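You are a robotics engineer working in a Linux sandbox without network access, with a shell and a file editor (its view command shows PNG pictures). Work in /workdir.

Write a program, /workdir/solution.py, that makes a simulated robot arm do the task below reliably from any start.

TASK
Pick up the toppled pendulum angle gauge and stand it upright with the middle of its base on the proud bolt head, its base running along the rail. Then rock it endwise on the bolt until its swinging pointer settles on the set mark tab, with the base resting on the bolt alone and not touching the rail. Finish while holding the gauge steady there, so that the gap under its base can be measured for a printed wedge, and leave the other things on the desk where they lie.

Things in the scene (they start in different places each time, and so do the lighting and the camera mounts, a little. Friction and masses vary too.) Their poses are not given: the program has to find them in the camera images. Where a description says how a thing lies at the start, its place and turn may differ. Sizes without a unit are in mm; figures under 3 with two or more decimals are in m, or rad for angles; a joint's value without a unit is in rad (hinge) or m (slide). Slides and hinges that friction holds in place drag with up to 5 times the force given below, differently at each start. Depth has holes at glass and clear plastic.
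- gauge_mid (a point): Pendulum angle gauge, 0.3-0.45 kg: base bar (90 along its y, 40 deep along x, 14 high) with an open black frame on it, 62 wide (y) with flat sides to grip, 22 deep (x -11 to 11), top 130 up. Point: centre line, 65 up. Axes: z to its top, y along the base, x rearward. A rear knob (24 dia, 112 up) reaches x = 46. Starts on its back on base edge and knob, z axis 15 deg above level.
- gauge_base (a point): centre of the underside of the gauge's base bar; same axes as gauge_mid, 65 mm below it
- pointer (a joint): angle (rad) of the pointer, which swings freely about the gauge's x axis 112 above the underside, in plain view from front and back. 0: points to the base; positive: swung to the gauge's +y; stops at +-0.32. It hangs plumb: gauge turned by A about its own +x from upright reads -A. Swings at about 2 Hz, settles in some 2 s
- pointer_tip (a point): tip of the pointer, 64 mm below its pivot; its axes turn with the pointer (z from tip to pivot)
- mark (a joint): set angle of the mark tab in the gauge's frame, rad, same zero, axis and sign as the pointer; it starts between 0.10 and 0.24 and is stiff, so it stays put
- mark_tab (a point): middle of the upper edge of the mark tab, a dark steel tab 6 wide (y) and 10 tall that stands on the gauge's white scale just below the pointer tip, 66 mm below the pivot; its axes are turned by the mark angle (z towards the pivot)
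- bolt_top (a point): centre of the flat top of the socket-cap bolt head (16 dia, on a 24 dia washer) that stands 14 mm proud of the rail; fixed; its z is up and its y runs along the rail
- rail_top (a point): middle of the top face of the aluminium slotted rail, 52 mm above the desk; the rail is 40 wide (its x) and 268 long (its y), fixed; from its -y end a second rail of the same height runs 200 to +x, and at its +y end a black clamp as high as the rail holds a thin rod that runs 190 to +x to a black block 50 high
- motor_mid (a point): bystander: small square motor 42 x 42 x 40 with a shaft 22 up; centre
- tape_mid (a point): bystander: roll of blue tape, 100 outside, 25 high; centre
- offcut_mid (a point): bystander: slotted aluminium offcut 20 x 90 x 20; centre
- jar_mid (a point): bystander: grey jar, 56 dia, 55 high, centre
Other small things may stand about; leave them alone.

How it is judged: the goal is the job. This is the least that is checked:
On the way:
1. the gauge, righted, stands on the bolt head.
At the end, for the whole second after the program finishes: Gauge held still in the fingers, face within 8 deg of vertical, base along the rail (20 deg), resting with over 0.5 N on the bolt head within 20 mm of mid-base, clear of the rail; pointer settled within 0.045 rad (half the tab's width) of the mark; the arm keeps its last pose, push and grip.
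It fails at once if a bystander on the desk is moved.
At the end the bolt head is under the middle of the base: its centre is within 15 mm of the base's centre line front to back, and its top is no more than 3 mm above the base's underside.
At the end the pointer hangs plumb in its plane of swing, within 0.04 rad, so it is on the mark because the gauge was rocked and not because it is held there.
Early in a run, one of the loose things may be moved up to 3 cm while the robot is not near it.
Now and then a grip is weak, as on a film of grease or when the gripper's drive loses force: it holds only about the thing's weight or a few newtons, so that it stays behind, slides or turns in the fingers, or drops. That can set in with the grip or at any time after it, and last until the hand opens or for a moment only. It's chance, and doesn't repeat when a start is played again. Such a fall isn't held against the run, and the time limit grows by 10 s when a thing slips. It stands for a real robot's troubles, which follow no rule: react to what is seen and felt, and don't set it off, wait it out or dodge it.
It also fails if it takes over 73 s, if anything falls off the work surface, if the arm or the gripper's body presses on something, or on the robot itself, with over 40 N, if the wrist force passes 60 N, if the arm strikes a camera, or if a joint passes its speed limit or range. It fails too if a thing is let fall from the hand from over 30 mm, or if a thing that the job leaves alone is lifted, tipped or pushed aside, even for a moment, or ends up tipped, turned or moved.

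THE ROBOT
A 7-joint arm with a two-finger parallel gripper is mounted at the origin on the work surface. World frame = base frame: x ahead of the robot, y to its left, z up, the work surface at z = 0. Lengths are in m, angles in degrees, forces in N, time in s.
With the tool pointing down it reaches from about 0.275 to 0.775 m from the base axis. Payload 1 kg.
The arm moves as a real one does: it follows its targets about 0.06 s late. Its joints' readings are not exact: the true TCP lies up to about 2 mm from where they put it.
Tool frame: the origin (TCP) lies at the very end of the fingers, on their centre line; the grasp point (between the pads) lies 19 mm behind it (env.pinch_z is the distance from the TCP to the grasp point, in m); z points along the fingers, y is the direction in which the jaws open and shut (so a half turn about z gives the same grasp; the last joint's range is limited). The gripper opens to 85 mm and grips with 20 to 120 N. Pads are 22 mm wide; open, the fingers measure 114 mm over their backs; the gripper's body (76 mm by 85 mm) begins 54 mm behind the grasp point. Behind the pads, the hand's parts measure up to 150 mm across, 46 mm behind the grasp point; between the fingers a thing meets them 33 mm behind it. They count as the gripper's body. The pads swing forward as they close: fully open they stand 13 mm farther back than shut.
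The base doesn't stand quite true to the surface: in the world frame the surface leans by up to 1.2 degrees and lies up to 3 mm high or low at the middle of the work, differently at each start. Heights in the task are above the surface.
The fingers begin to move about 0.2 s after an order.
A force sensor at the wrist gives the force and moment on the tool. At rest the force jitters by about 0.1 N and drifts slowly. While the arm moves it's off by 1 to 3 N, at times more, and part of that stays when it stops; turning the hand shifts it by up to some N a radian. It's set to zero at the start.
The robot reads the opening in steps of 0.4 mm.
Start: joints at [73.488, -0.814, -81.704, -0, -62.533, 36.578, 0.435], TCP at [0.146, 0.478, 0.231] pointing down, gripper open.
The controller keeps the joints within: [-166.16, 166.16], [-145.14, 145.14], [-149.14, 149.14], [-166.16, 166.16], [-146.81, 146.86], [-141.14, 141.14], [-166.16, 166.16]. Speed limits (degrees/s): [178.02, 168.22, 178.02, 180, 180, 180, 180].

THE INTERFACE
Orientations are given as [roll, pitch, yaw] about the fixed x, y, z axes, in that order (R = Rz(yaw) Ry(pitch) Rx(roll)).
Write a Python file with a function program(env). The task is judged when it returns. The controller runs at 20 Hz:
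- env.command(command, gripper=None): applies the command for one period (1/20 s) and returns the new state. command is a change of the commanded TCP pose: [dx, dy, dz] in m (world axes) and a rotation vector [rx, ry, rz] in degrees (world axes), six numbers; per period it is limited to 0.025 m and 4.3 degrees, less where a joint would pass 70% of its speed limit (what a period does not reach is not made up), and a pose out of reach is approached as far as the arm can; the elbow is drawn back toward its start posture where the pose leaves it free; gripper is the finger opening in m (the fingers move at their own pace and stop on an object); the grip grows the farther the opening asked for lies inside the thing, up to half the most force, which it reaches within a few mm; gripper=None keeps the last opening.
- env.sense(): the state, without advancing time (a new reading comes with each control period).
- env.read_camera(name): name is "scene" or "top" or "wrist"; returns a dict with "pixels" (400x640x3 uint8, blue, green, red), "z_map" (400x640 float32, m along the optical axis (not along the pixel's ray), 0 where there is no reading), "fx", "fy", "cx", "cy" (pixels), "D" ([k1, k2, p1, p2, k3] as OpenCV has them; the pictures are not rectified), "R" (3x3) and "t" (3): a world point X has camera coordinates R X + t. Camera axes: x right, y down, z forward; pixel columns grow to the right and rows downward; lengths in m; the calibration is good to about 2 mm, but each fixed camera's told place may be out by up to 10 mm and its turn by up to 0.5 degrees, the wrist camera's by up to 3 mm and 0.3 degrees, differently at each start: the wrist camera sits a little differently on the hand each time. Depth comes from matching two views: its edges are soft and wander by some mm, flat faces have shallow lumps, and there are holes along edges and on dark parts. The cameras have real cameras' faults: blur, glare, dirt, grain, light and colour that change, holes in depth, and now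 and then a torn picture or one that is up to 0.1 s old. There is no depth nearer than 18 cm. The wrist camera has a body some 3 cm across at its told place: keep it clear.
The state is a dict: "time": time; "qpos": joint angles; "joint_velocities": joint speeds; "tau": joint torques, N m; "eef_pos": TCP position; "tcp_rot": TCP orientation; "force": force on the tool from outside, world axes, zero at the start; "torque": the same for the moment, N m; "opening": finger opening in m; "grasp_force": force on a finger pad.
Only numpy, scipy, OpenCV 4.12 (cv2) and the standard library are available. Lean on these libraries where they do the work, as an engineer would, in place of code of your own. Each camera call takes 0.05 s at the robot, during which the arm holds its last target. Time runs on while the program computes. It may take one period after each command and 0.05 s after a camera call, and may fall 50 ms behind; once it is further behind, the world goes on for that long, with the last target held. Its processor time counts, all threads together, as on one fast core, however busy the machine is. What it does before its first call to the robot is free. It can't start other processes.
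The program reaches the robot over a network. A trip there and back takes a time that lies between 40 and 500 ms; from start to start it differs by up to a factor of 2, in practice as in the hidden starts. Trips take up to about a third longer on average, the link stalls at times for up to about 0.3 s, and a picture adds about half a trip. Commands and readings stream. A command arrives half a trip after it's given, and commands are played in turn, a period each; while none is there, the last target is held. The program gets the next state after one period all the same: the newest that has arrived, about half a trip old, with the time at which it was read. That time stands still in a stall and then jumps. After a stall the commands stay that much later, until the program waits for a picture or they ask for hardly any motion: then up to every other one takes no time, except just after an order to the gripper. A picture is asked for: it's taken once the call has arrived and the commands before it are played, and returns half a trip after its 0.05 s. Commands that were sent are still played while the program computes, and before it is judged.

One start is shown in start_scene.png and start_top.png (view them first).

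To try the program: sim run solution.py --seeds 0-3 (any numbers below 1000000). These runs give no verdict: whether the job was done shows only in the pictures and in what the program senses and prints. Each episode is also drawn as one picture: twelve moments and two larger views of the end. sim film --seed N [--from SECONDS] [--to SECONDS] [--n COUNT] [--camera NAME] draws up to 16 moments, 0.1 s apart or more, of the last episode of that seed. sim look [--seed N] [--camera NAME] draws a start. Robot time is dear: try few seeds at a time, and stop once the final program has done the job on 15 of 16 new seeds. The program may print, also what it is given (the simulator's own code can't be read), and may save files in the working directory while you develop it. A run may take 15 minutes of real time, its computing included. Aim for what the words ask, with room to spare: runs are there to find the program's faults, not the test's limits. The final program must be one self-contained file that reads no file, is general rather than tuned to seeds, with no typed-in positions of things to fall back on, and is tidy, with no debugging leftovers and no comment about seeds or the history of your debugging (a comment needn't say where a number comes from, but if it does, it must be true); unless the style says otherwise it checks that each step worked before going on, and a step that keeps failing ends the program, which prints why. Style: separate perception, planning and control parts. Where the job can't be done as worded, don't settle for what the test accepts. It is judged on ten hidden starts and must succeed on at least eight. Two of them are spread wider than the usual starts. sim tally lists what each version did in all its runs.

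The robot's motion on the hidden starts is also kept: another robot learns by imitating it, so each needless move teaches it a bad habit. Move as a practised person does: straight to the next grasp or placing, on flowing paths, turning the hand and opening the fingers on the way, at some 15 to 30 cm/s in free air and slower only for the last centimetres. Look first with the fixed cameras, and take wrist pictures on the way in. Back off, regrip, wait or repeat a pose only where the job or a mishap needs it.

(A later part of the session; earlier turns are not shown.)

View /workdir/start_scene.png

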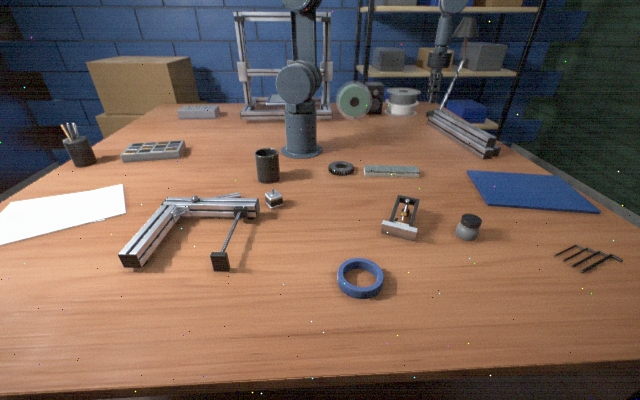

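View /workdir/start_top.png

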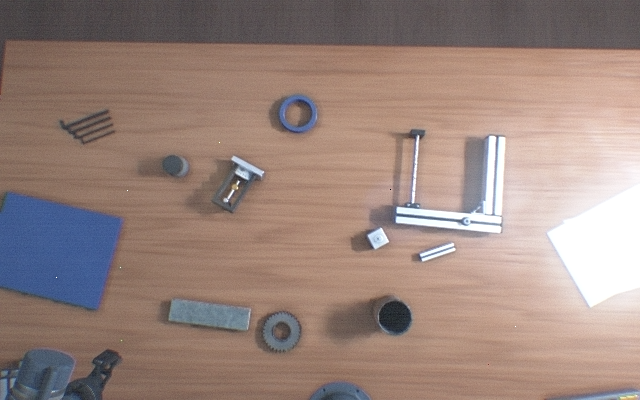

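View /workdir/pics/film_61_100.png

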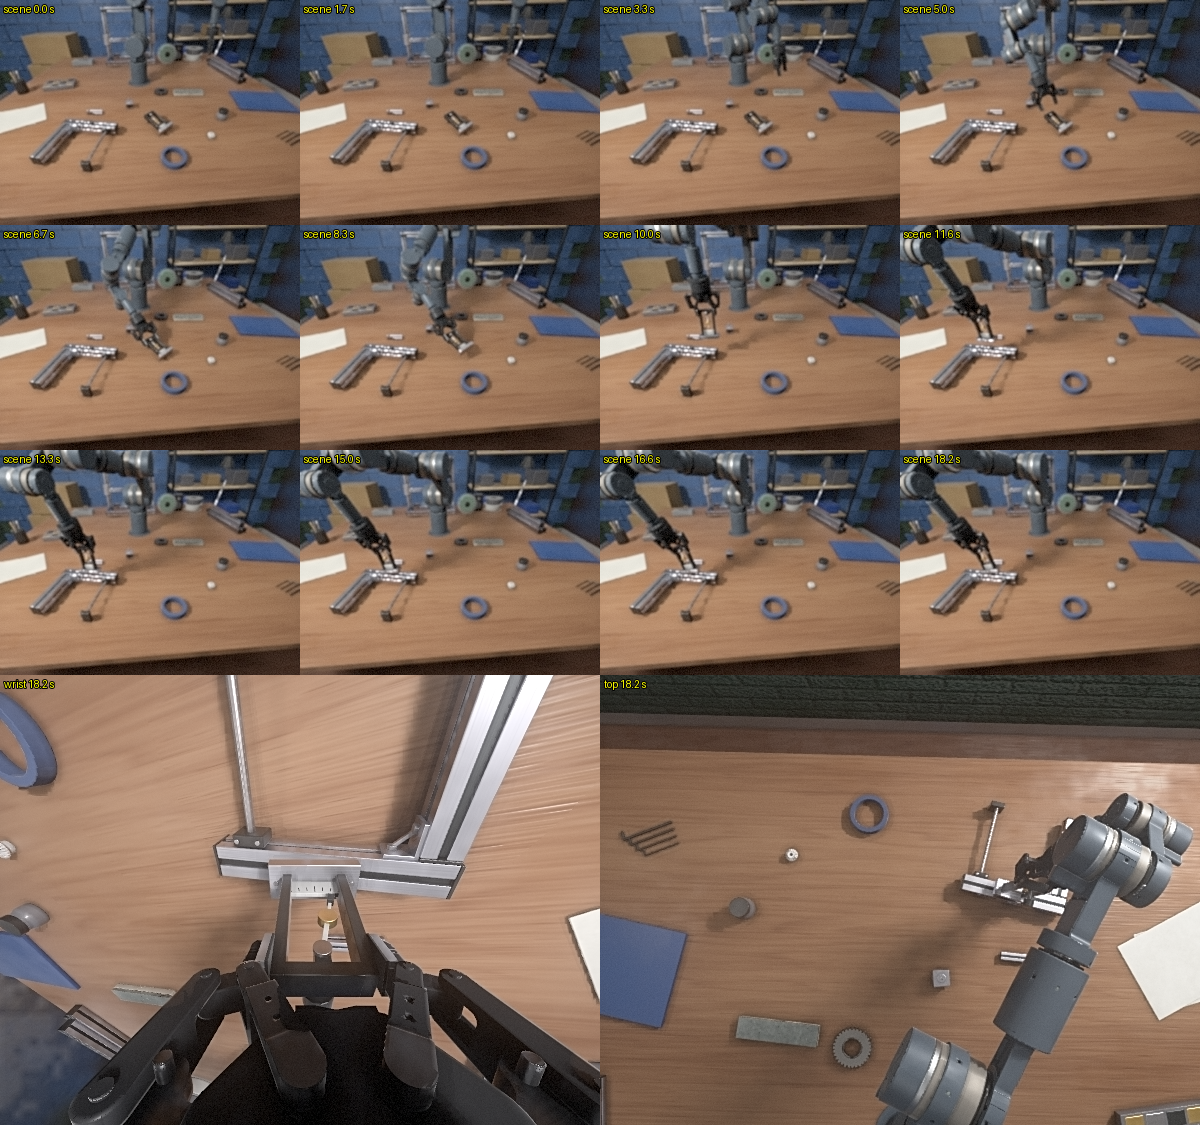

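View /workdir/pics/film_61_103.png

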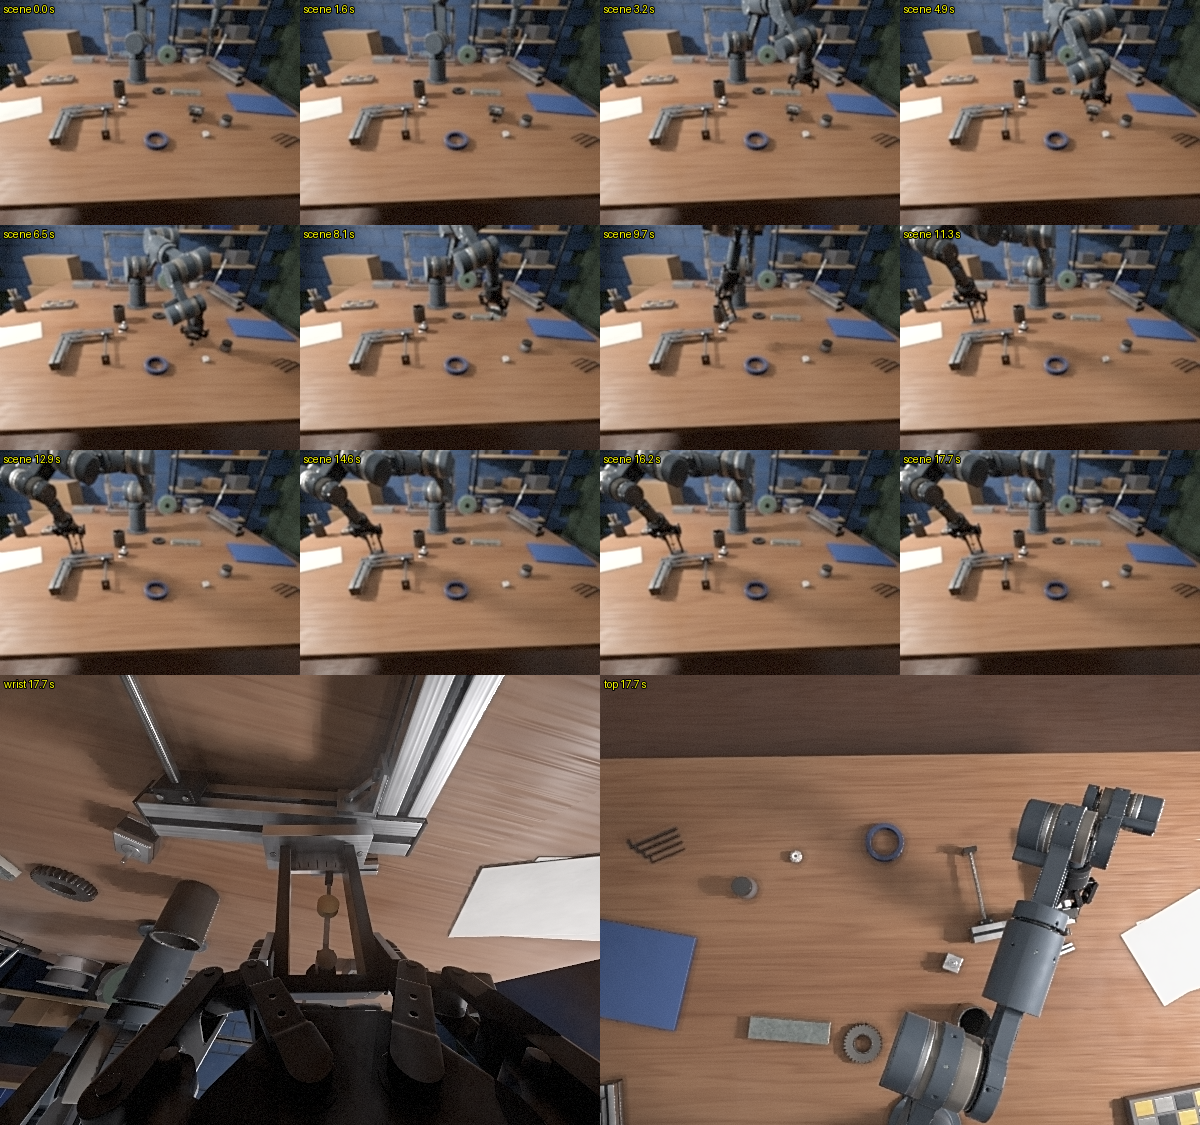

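```bash
cd /workdir && sim run solution.py --seeds 108-115 | grep -v -E "printed|drawn"; ls pics | tail -20
```

```text
seed 108: ran (18.76 s, 1.0 s of it while the program computed)
  peaks (forces smoothed over 0.04 s; joint_speed as a share of its limit): {'wrist_N': 14.28, 'joint_speed': 0.34}
    done: mark at 0.187 rad, pointer off by -0.005 rad, 14.2 N on the bolt
seed 109: ran (18.46 s, 0.8 s of it while the program computed)
  peaks (forces smoothed over 0.04 s; joint_speed as a share of its limit): {'wrist_N': 21.19, 'joint_speed': 0.5}
    done: mark at 0.143 rad, pointer off by 0.006 rad, 19.9 N on the bolt
seed 110: ran (17.13 s, 0.35 s of it while the program computed)
  peaks (forces smoothed over 0.04 s; joint_speed as a share of its limit): {'wrist_N': 10.64, 'joint_speed': 0.5}
    done: mark at 0.180 rad, pointer off by -0.010 rad, 14.0 N on the bolt
seed 111: ran (29.82 s, 0.9 s of it while the program computed)
  peaks (forces smoothed over 0.04 s; joint_speed as a share of its limit): {'wrist_N': 18.71, 'joint_speed': 0.49}
    the gauge has left the fingers; picking it up again
    the grip did not hold as the gauge was lifted; picking it up again
    done: mark at 0.134 rad, pointer off by -0.007 rad, 19.9 N on the bolt
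seed 112: ran (17.07 s, 0.49 s of it while the program computed)
  peaks (forces smoothed over 0.04 s; joint_speed as a share of its limit): {'wrist_N': 10.8, 'joint_speed': 0.49}
    done: mark at 0.166 rad, pointer off by -0.014 rad, 12.1 N on the bolt
seed 113: ran (25.61 s, 0.97 s of it while the program computed)
  peaks (forces smoothed over 0.04 s; joint_speed as a share of its limit): {'wrist_N': 20.36, 'joint_speed': 0.42}
    the grip did not hold as the gauge was lifted; picking it up again
    done: mark at 0.172 rad, pointer off by -0.004 rad, 12.0 N on the bolt
seed 114: ran (18.67 s, 0.52 s of it while the program computed)
  peaks (forces smoothed over 0.04 s; joint_speed as a share of its limit): {'wrist_N': 10.24, 'joint_speed': 0.32}
    done: mark at 0.171 rad, pointer off by 0.004 rad, 8.8 N on the bolt
seed 115: ran (19.33 s, 0.76 s of it while the program computed)
  peaks (forces smoothed over 0.04 s; joint_speed as a share of its limit): {'wrist_N': 17.48, 'joint_speed': 0.33}
    done: mark at 0.103 rad, pointer off by 0.002 rad, 17.2 N on the bolt
8 run
film_51_23.png
film_53_22.png
film_53_23.png
film_61_100.png
film_61_101.png
film_61_102.png
film_61_103.png
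film_61_104.png
film_61_105.png
film_61_106.png
film_61_107.png
film_69_108.png
film_69_109.png
film_69_110.png
film_69_111.png
film_69_112.png
film_69_113.png
film_69_114.png
film_69_115.png
film_9_0.png
```

```bash
cd /workdir && python3 - <<'E'
import cv2,glob,numpy as np
fs=sorted(glob.glob('pics/film_6[19]_1??.png'),key=lambda f:f[-7:])
o=[];d=[]
for f in fs:
    im=cv2.imread(f);w=im[675:,:600]
    c=cv2.resize(w[110:350,220:420],(400,480),interpolation=cv2.INTER_CUBIC);c=(255*(c/255.)**.7).astype('u1')
    cv2.putText(c,f[-7:-4],(5,25),0,.8,(0,0,255),2);o.append(c)
    a=np.hstack([im[40:200,300:600],im[490:650,900:1200]]);cv2.putText(a,f[-7:-4],(5,20),0,.6,(0,255,255),2);d.append(a)
cv2.imwrite('dev/o.png',np.vstack([np.hstack(o[i:i+4]) for i in range(0,16,4)]))
cv2.imwrite('dev/o2.png',np.vstack([np.hstack(d[i:i+3]) for i in range(0,15,3)]+[np.hstack([d[15],d[0]*0,d[0]*0])]))
E
```

View /workdir/dev/o.png

View /workdir/dev/o2.png

View /workdir/pics/film_69_111.png

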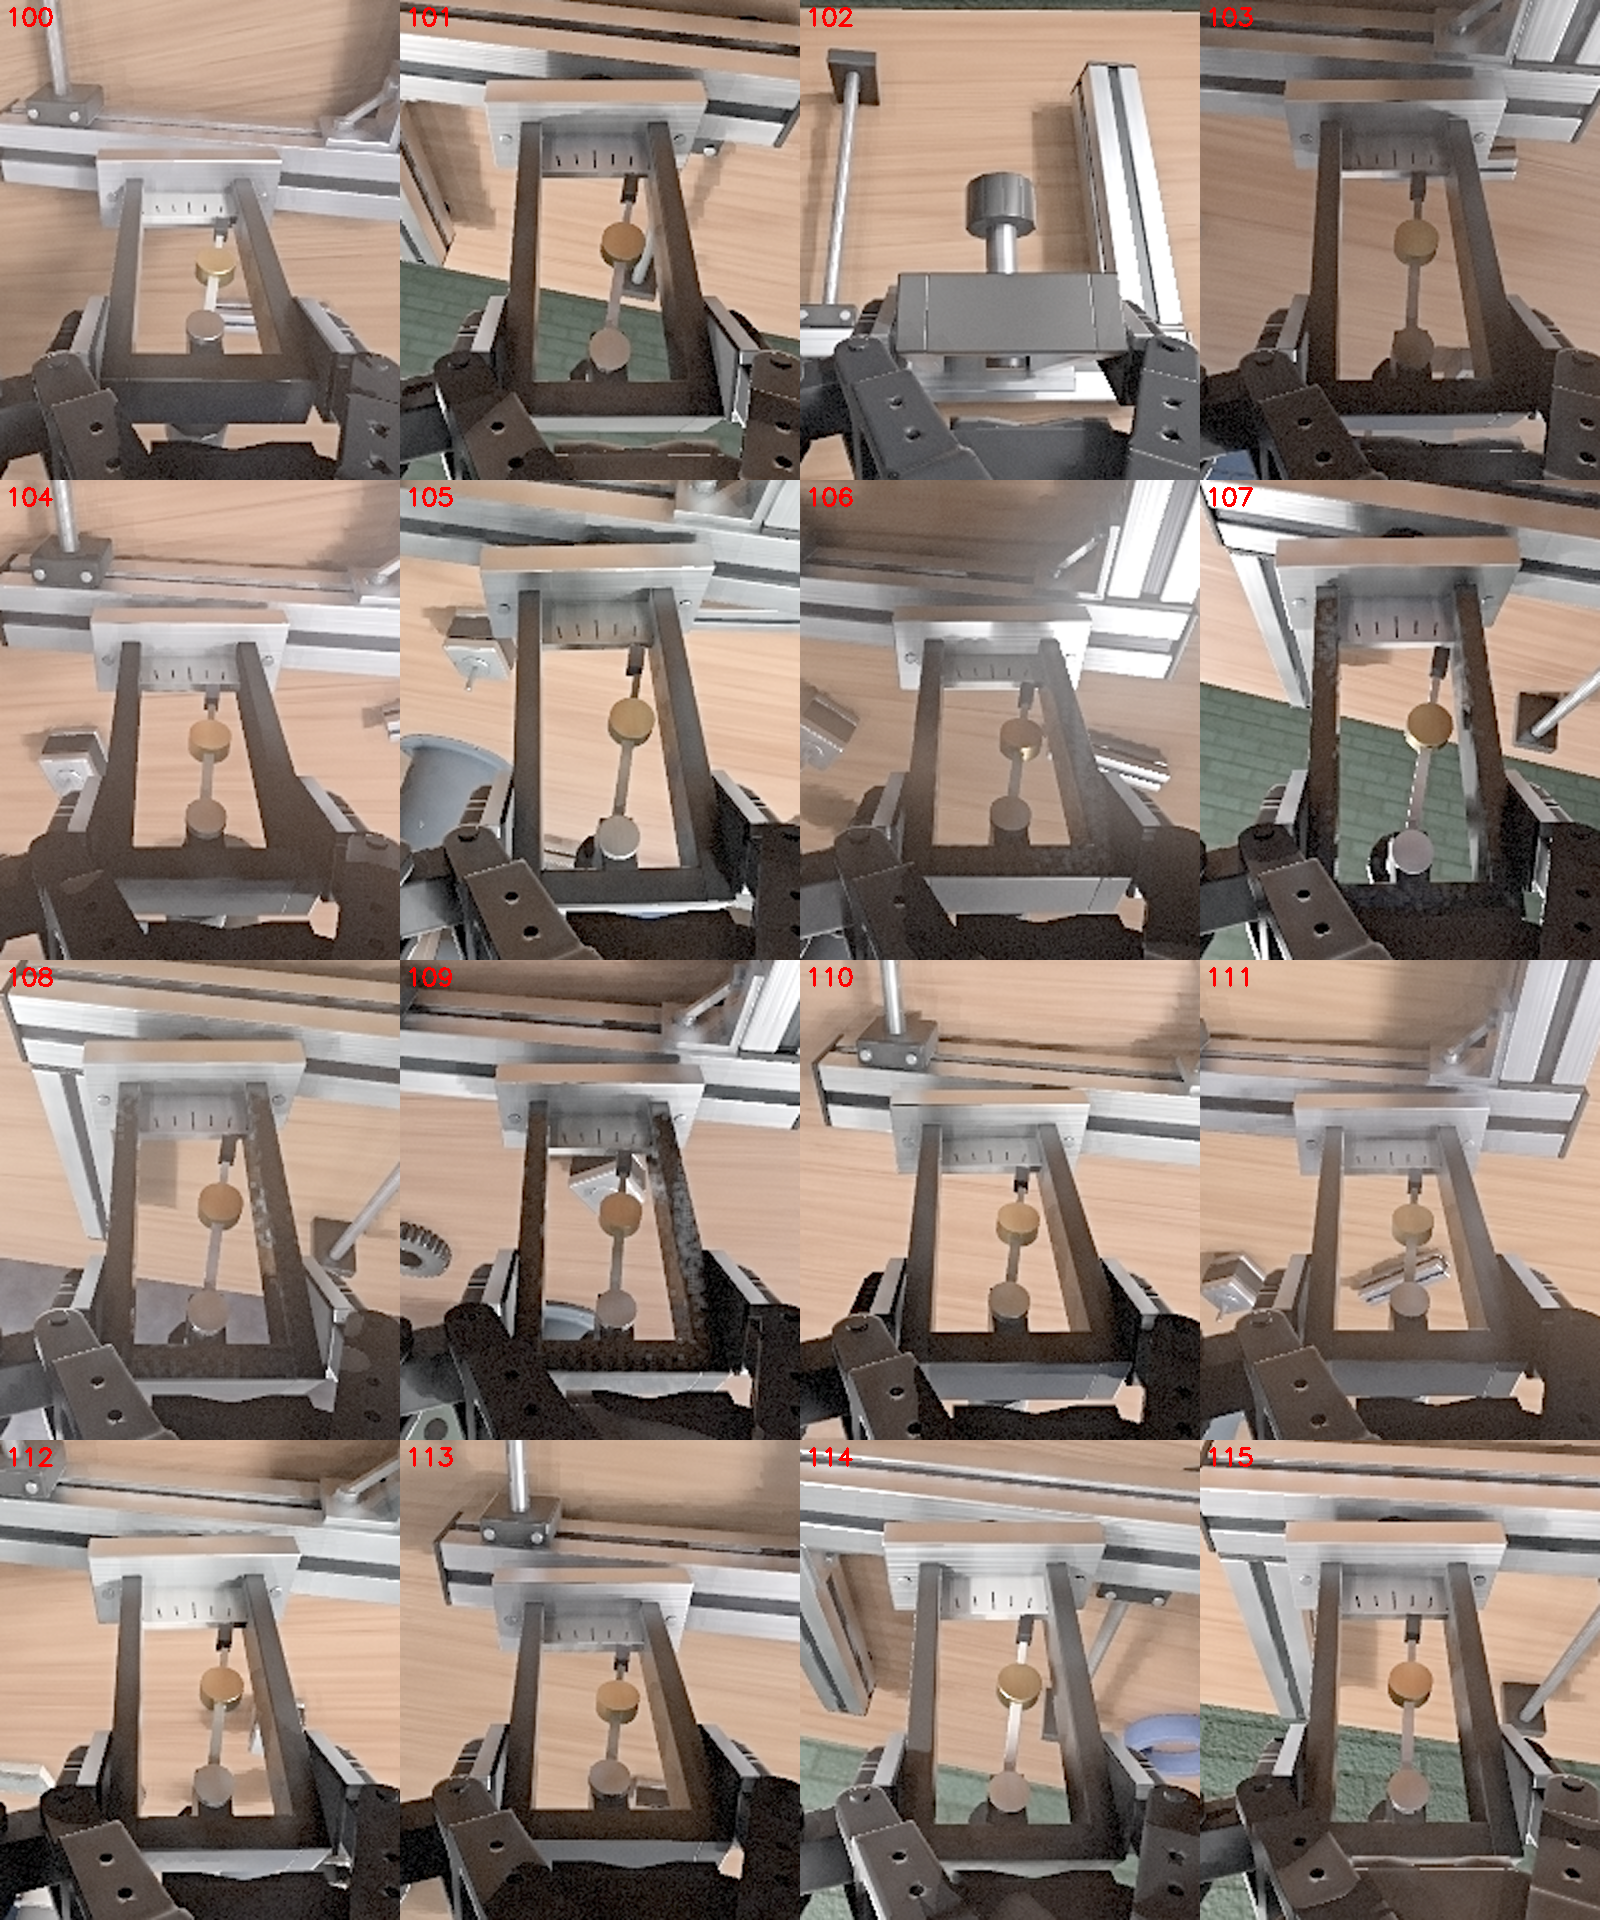

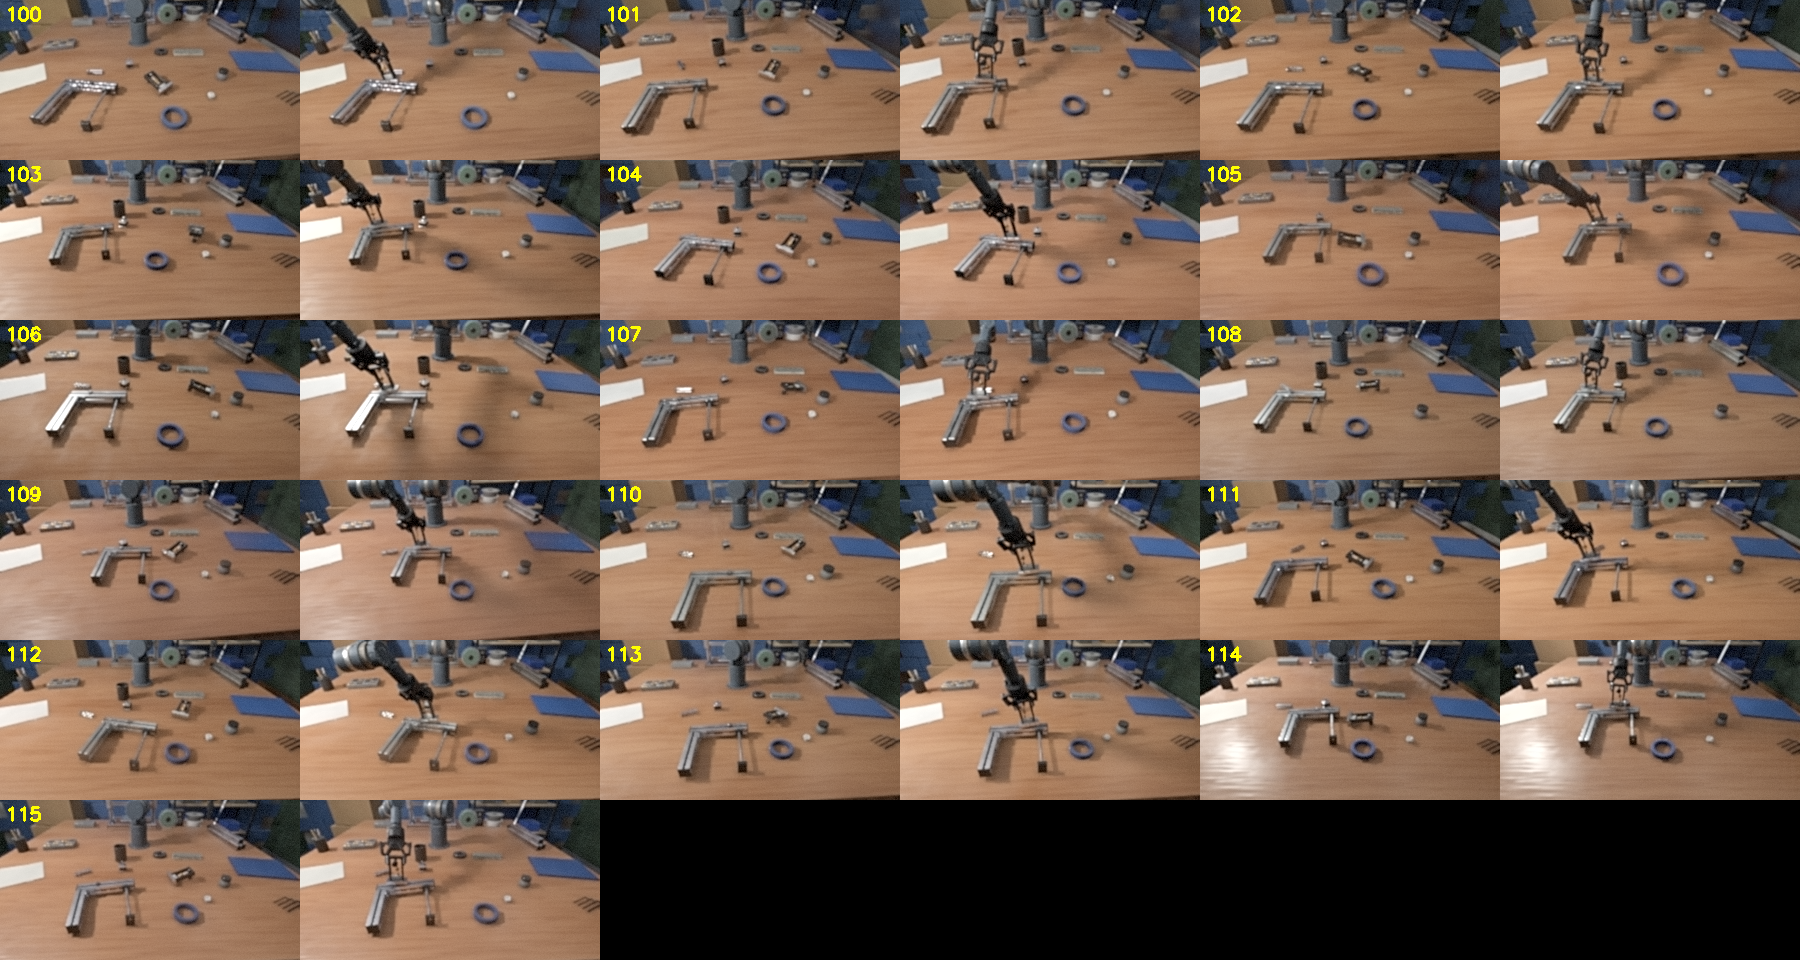

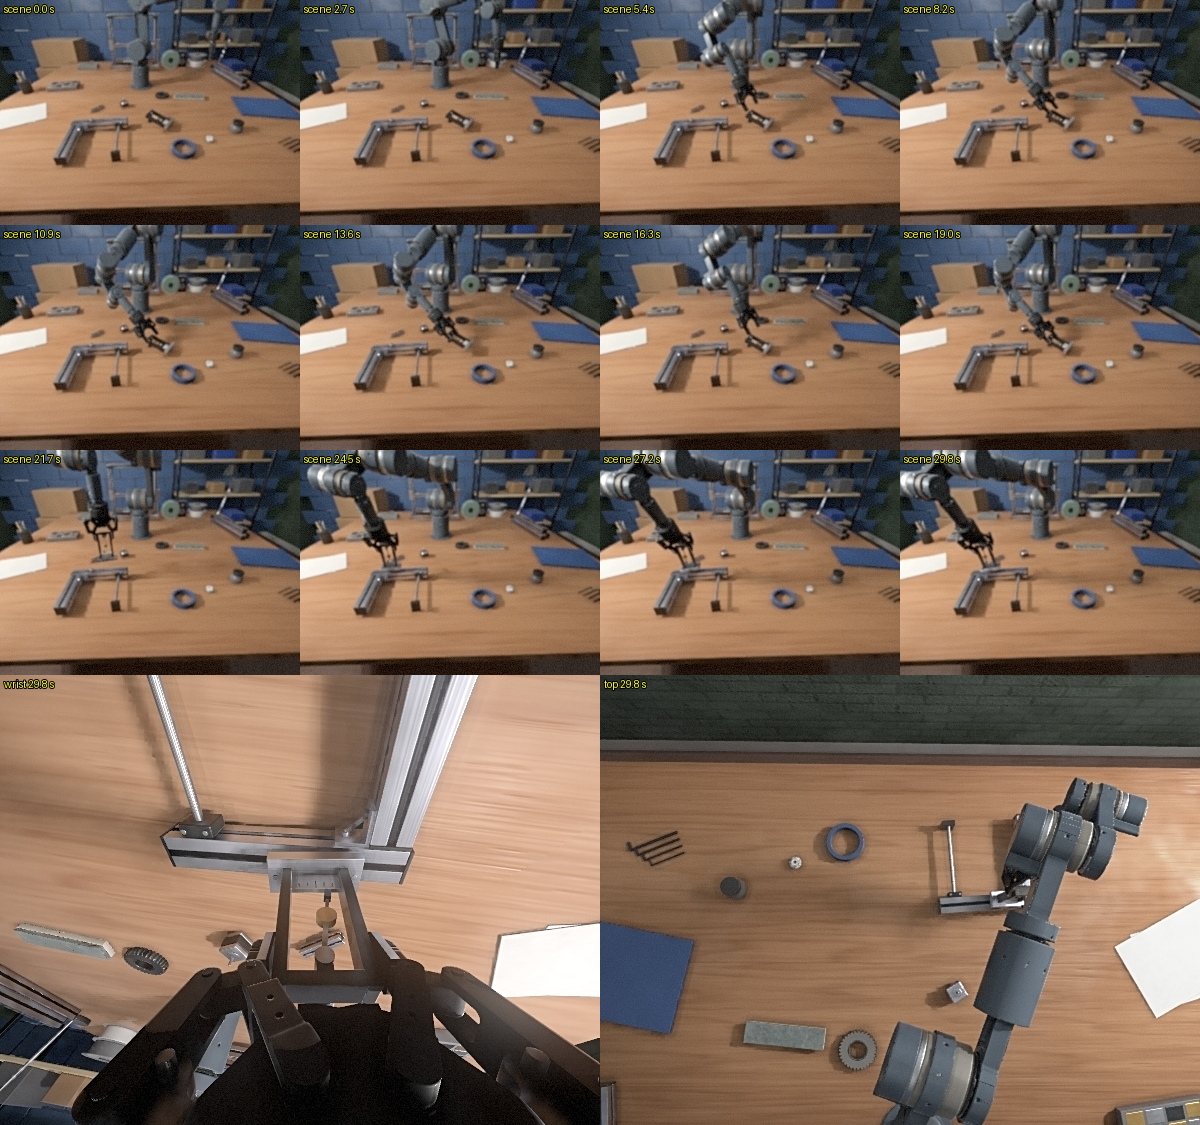

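```bash
cd /workdir && sim film --seed 111 --from 7.5 --to 16.5 --n 16 --camera wrist; sim tally | tail -60
```

```text
picture: /workdir/pics/part_0_111.png
versions 1-5: 17 runs
version 6, dev/run.py: 12 runs, on seeds 6-17; peak wrist force 25 N, highest fall 0 mm, largest shift of a thing to be left alone 0 mm
version 7, dev/run.py: 1 runs, on seeds 12; peak wrist force 6 N, highest fall 0 mm, largest shift of a thing to be left alone 0 mm
version 8, dev/run.py: 2 runs, on seeds 12-13; peak wrist force 60 N, highest fall 0 mm, largest shift of a thing to be left alone 0 mm
version 9, dev/run.py: 2 runs, on seeds 14-15; peak wrist force 50 N, highest fall 44 mm, largest shift of a thing to be left alone 0 mm
version 10, dev/run.py: 2 runs, on seeds 20-21; peak wrist force 8 N, highest fall 0 mm, largest shift of a thing to be left alone 0 mm
version 11, dev/run.py: 2 runs, on seeds 22-23; peak wrist force 12 N, highest fall 20 mm, largest shift of a thing to be left alone 0 mm
version 12, dev/run.py: 4 runs, on seeds 20-23; peak wrist force 39 N, highest fall 115 mm, largest shift of a thing to be left alone 0 mm
version 13, dev/run.py: 4 runs, on seeds 20-23; peak wrist force 26 N, highest fall 94 mm, largest shift of a thing to be left alone 0 mm
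version 14, dev/run.py: 4 runs, on seeds 20-23; peak wrist force 23 N, highest fall 89 mm, largest shift of a thing to be left alone 0 mm
version 15, dev/run.py: 1 runs, on seeds 23; peak wrist force 16 N, highest fall 24 mm, largest shift of a thing to be left alone 0 mm
version 16, dev/run.py: 2 runs, on seeds 22-23; peak wrist force 11 N, highest fall 0 mm, largest shift of a thing to be left alone 0 mm
version 17, solution.py as it stands: 16 runs, on seeds 100-115; peak wrist force 21 N, highest fall 0 mm, largest shift of a thing to be left alone 0 mm
```

View /workdir/pics/part_0_111.png

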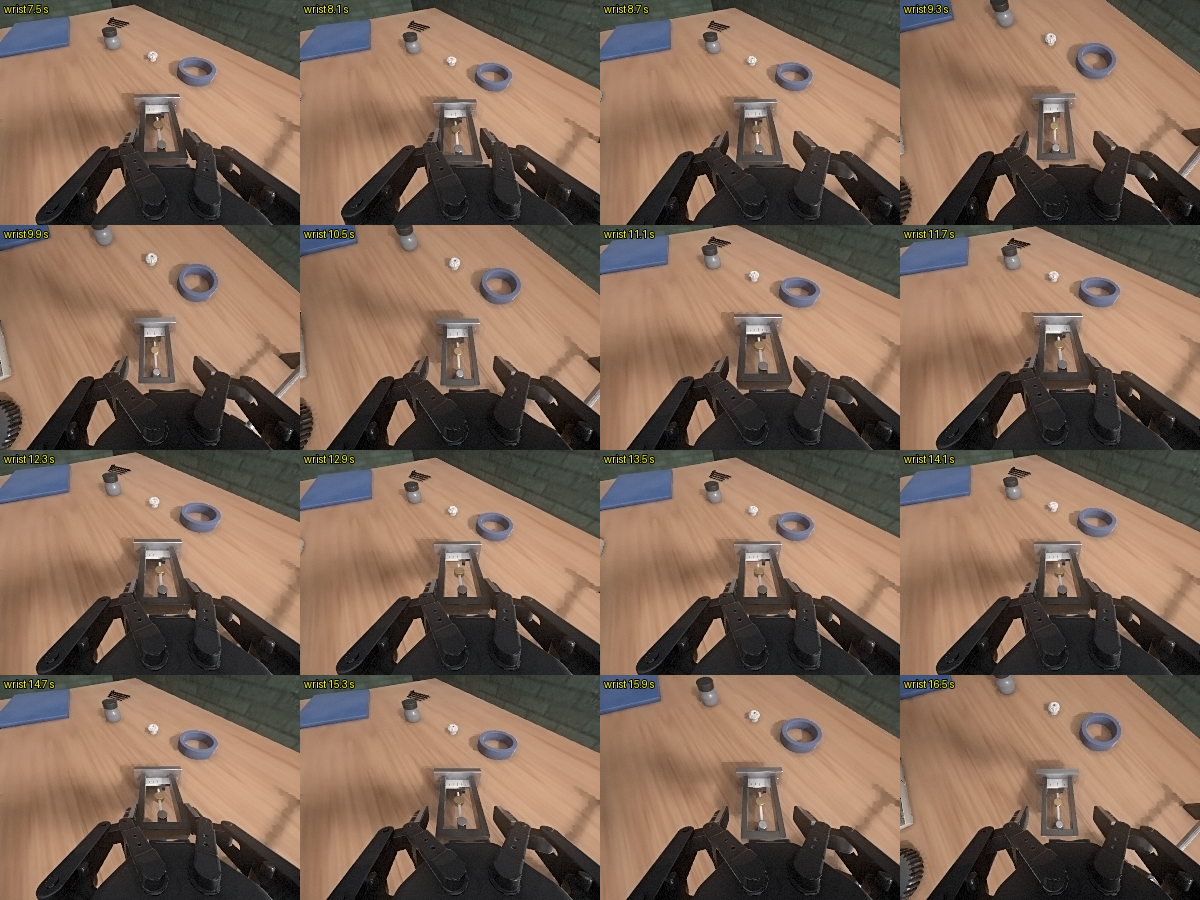

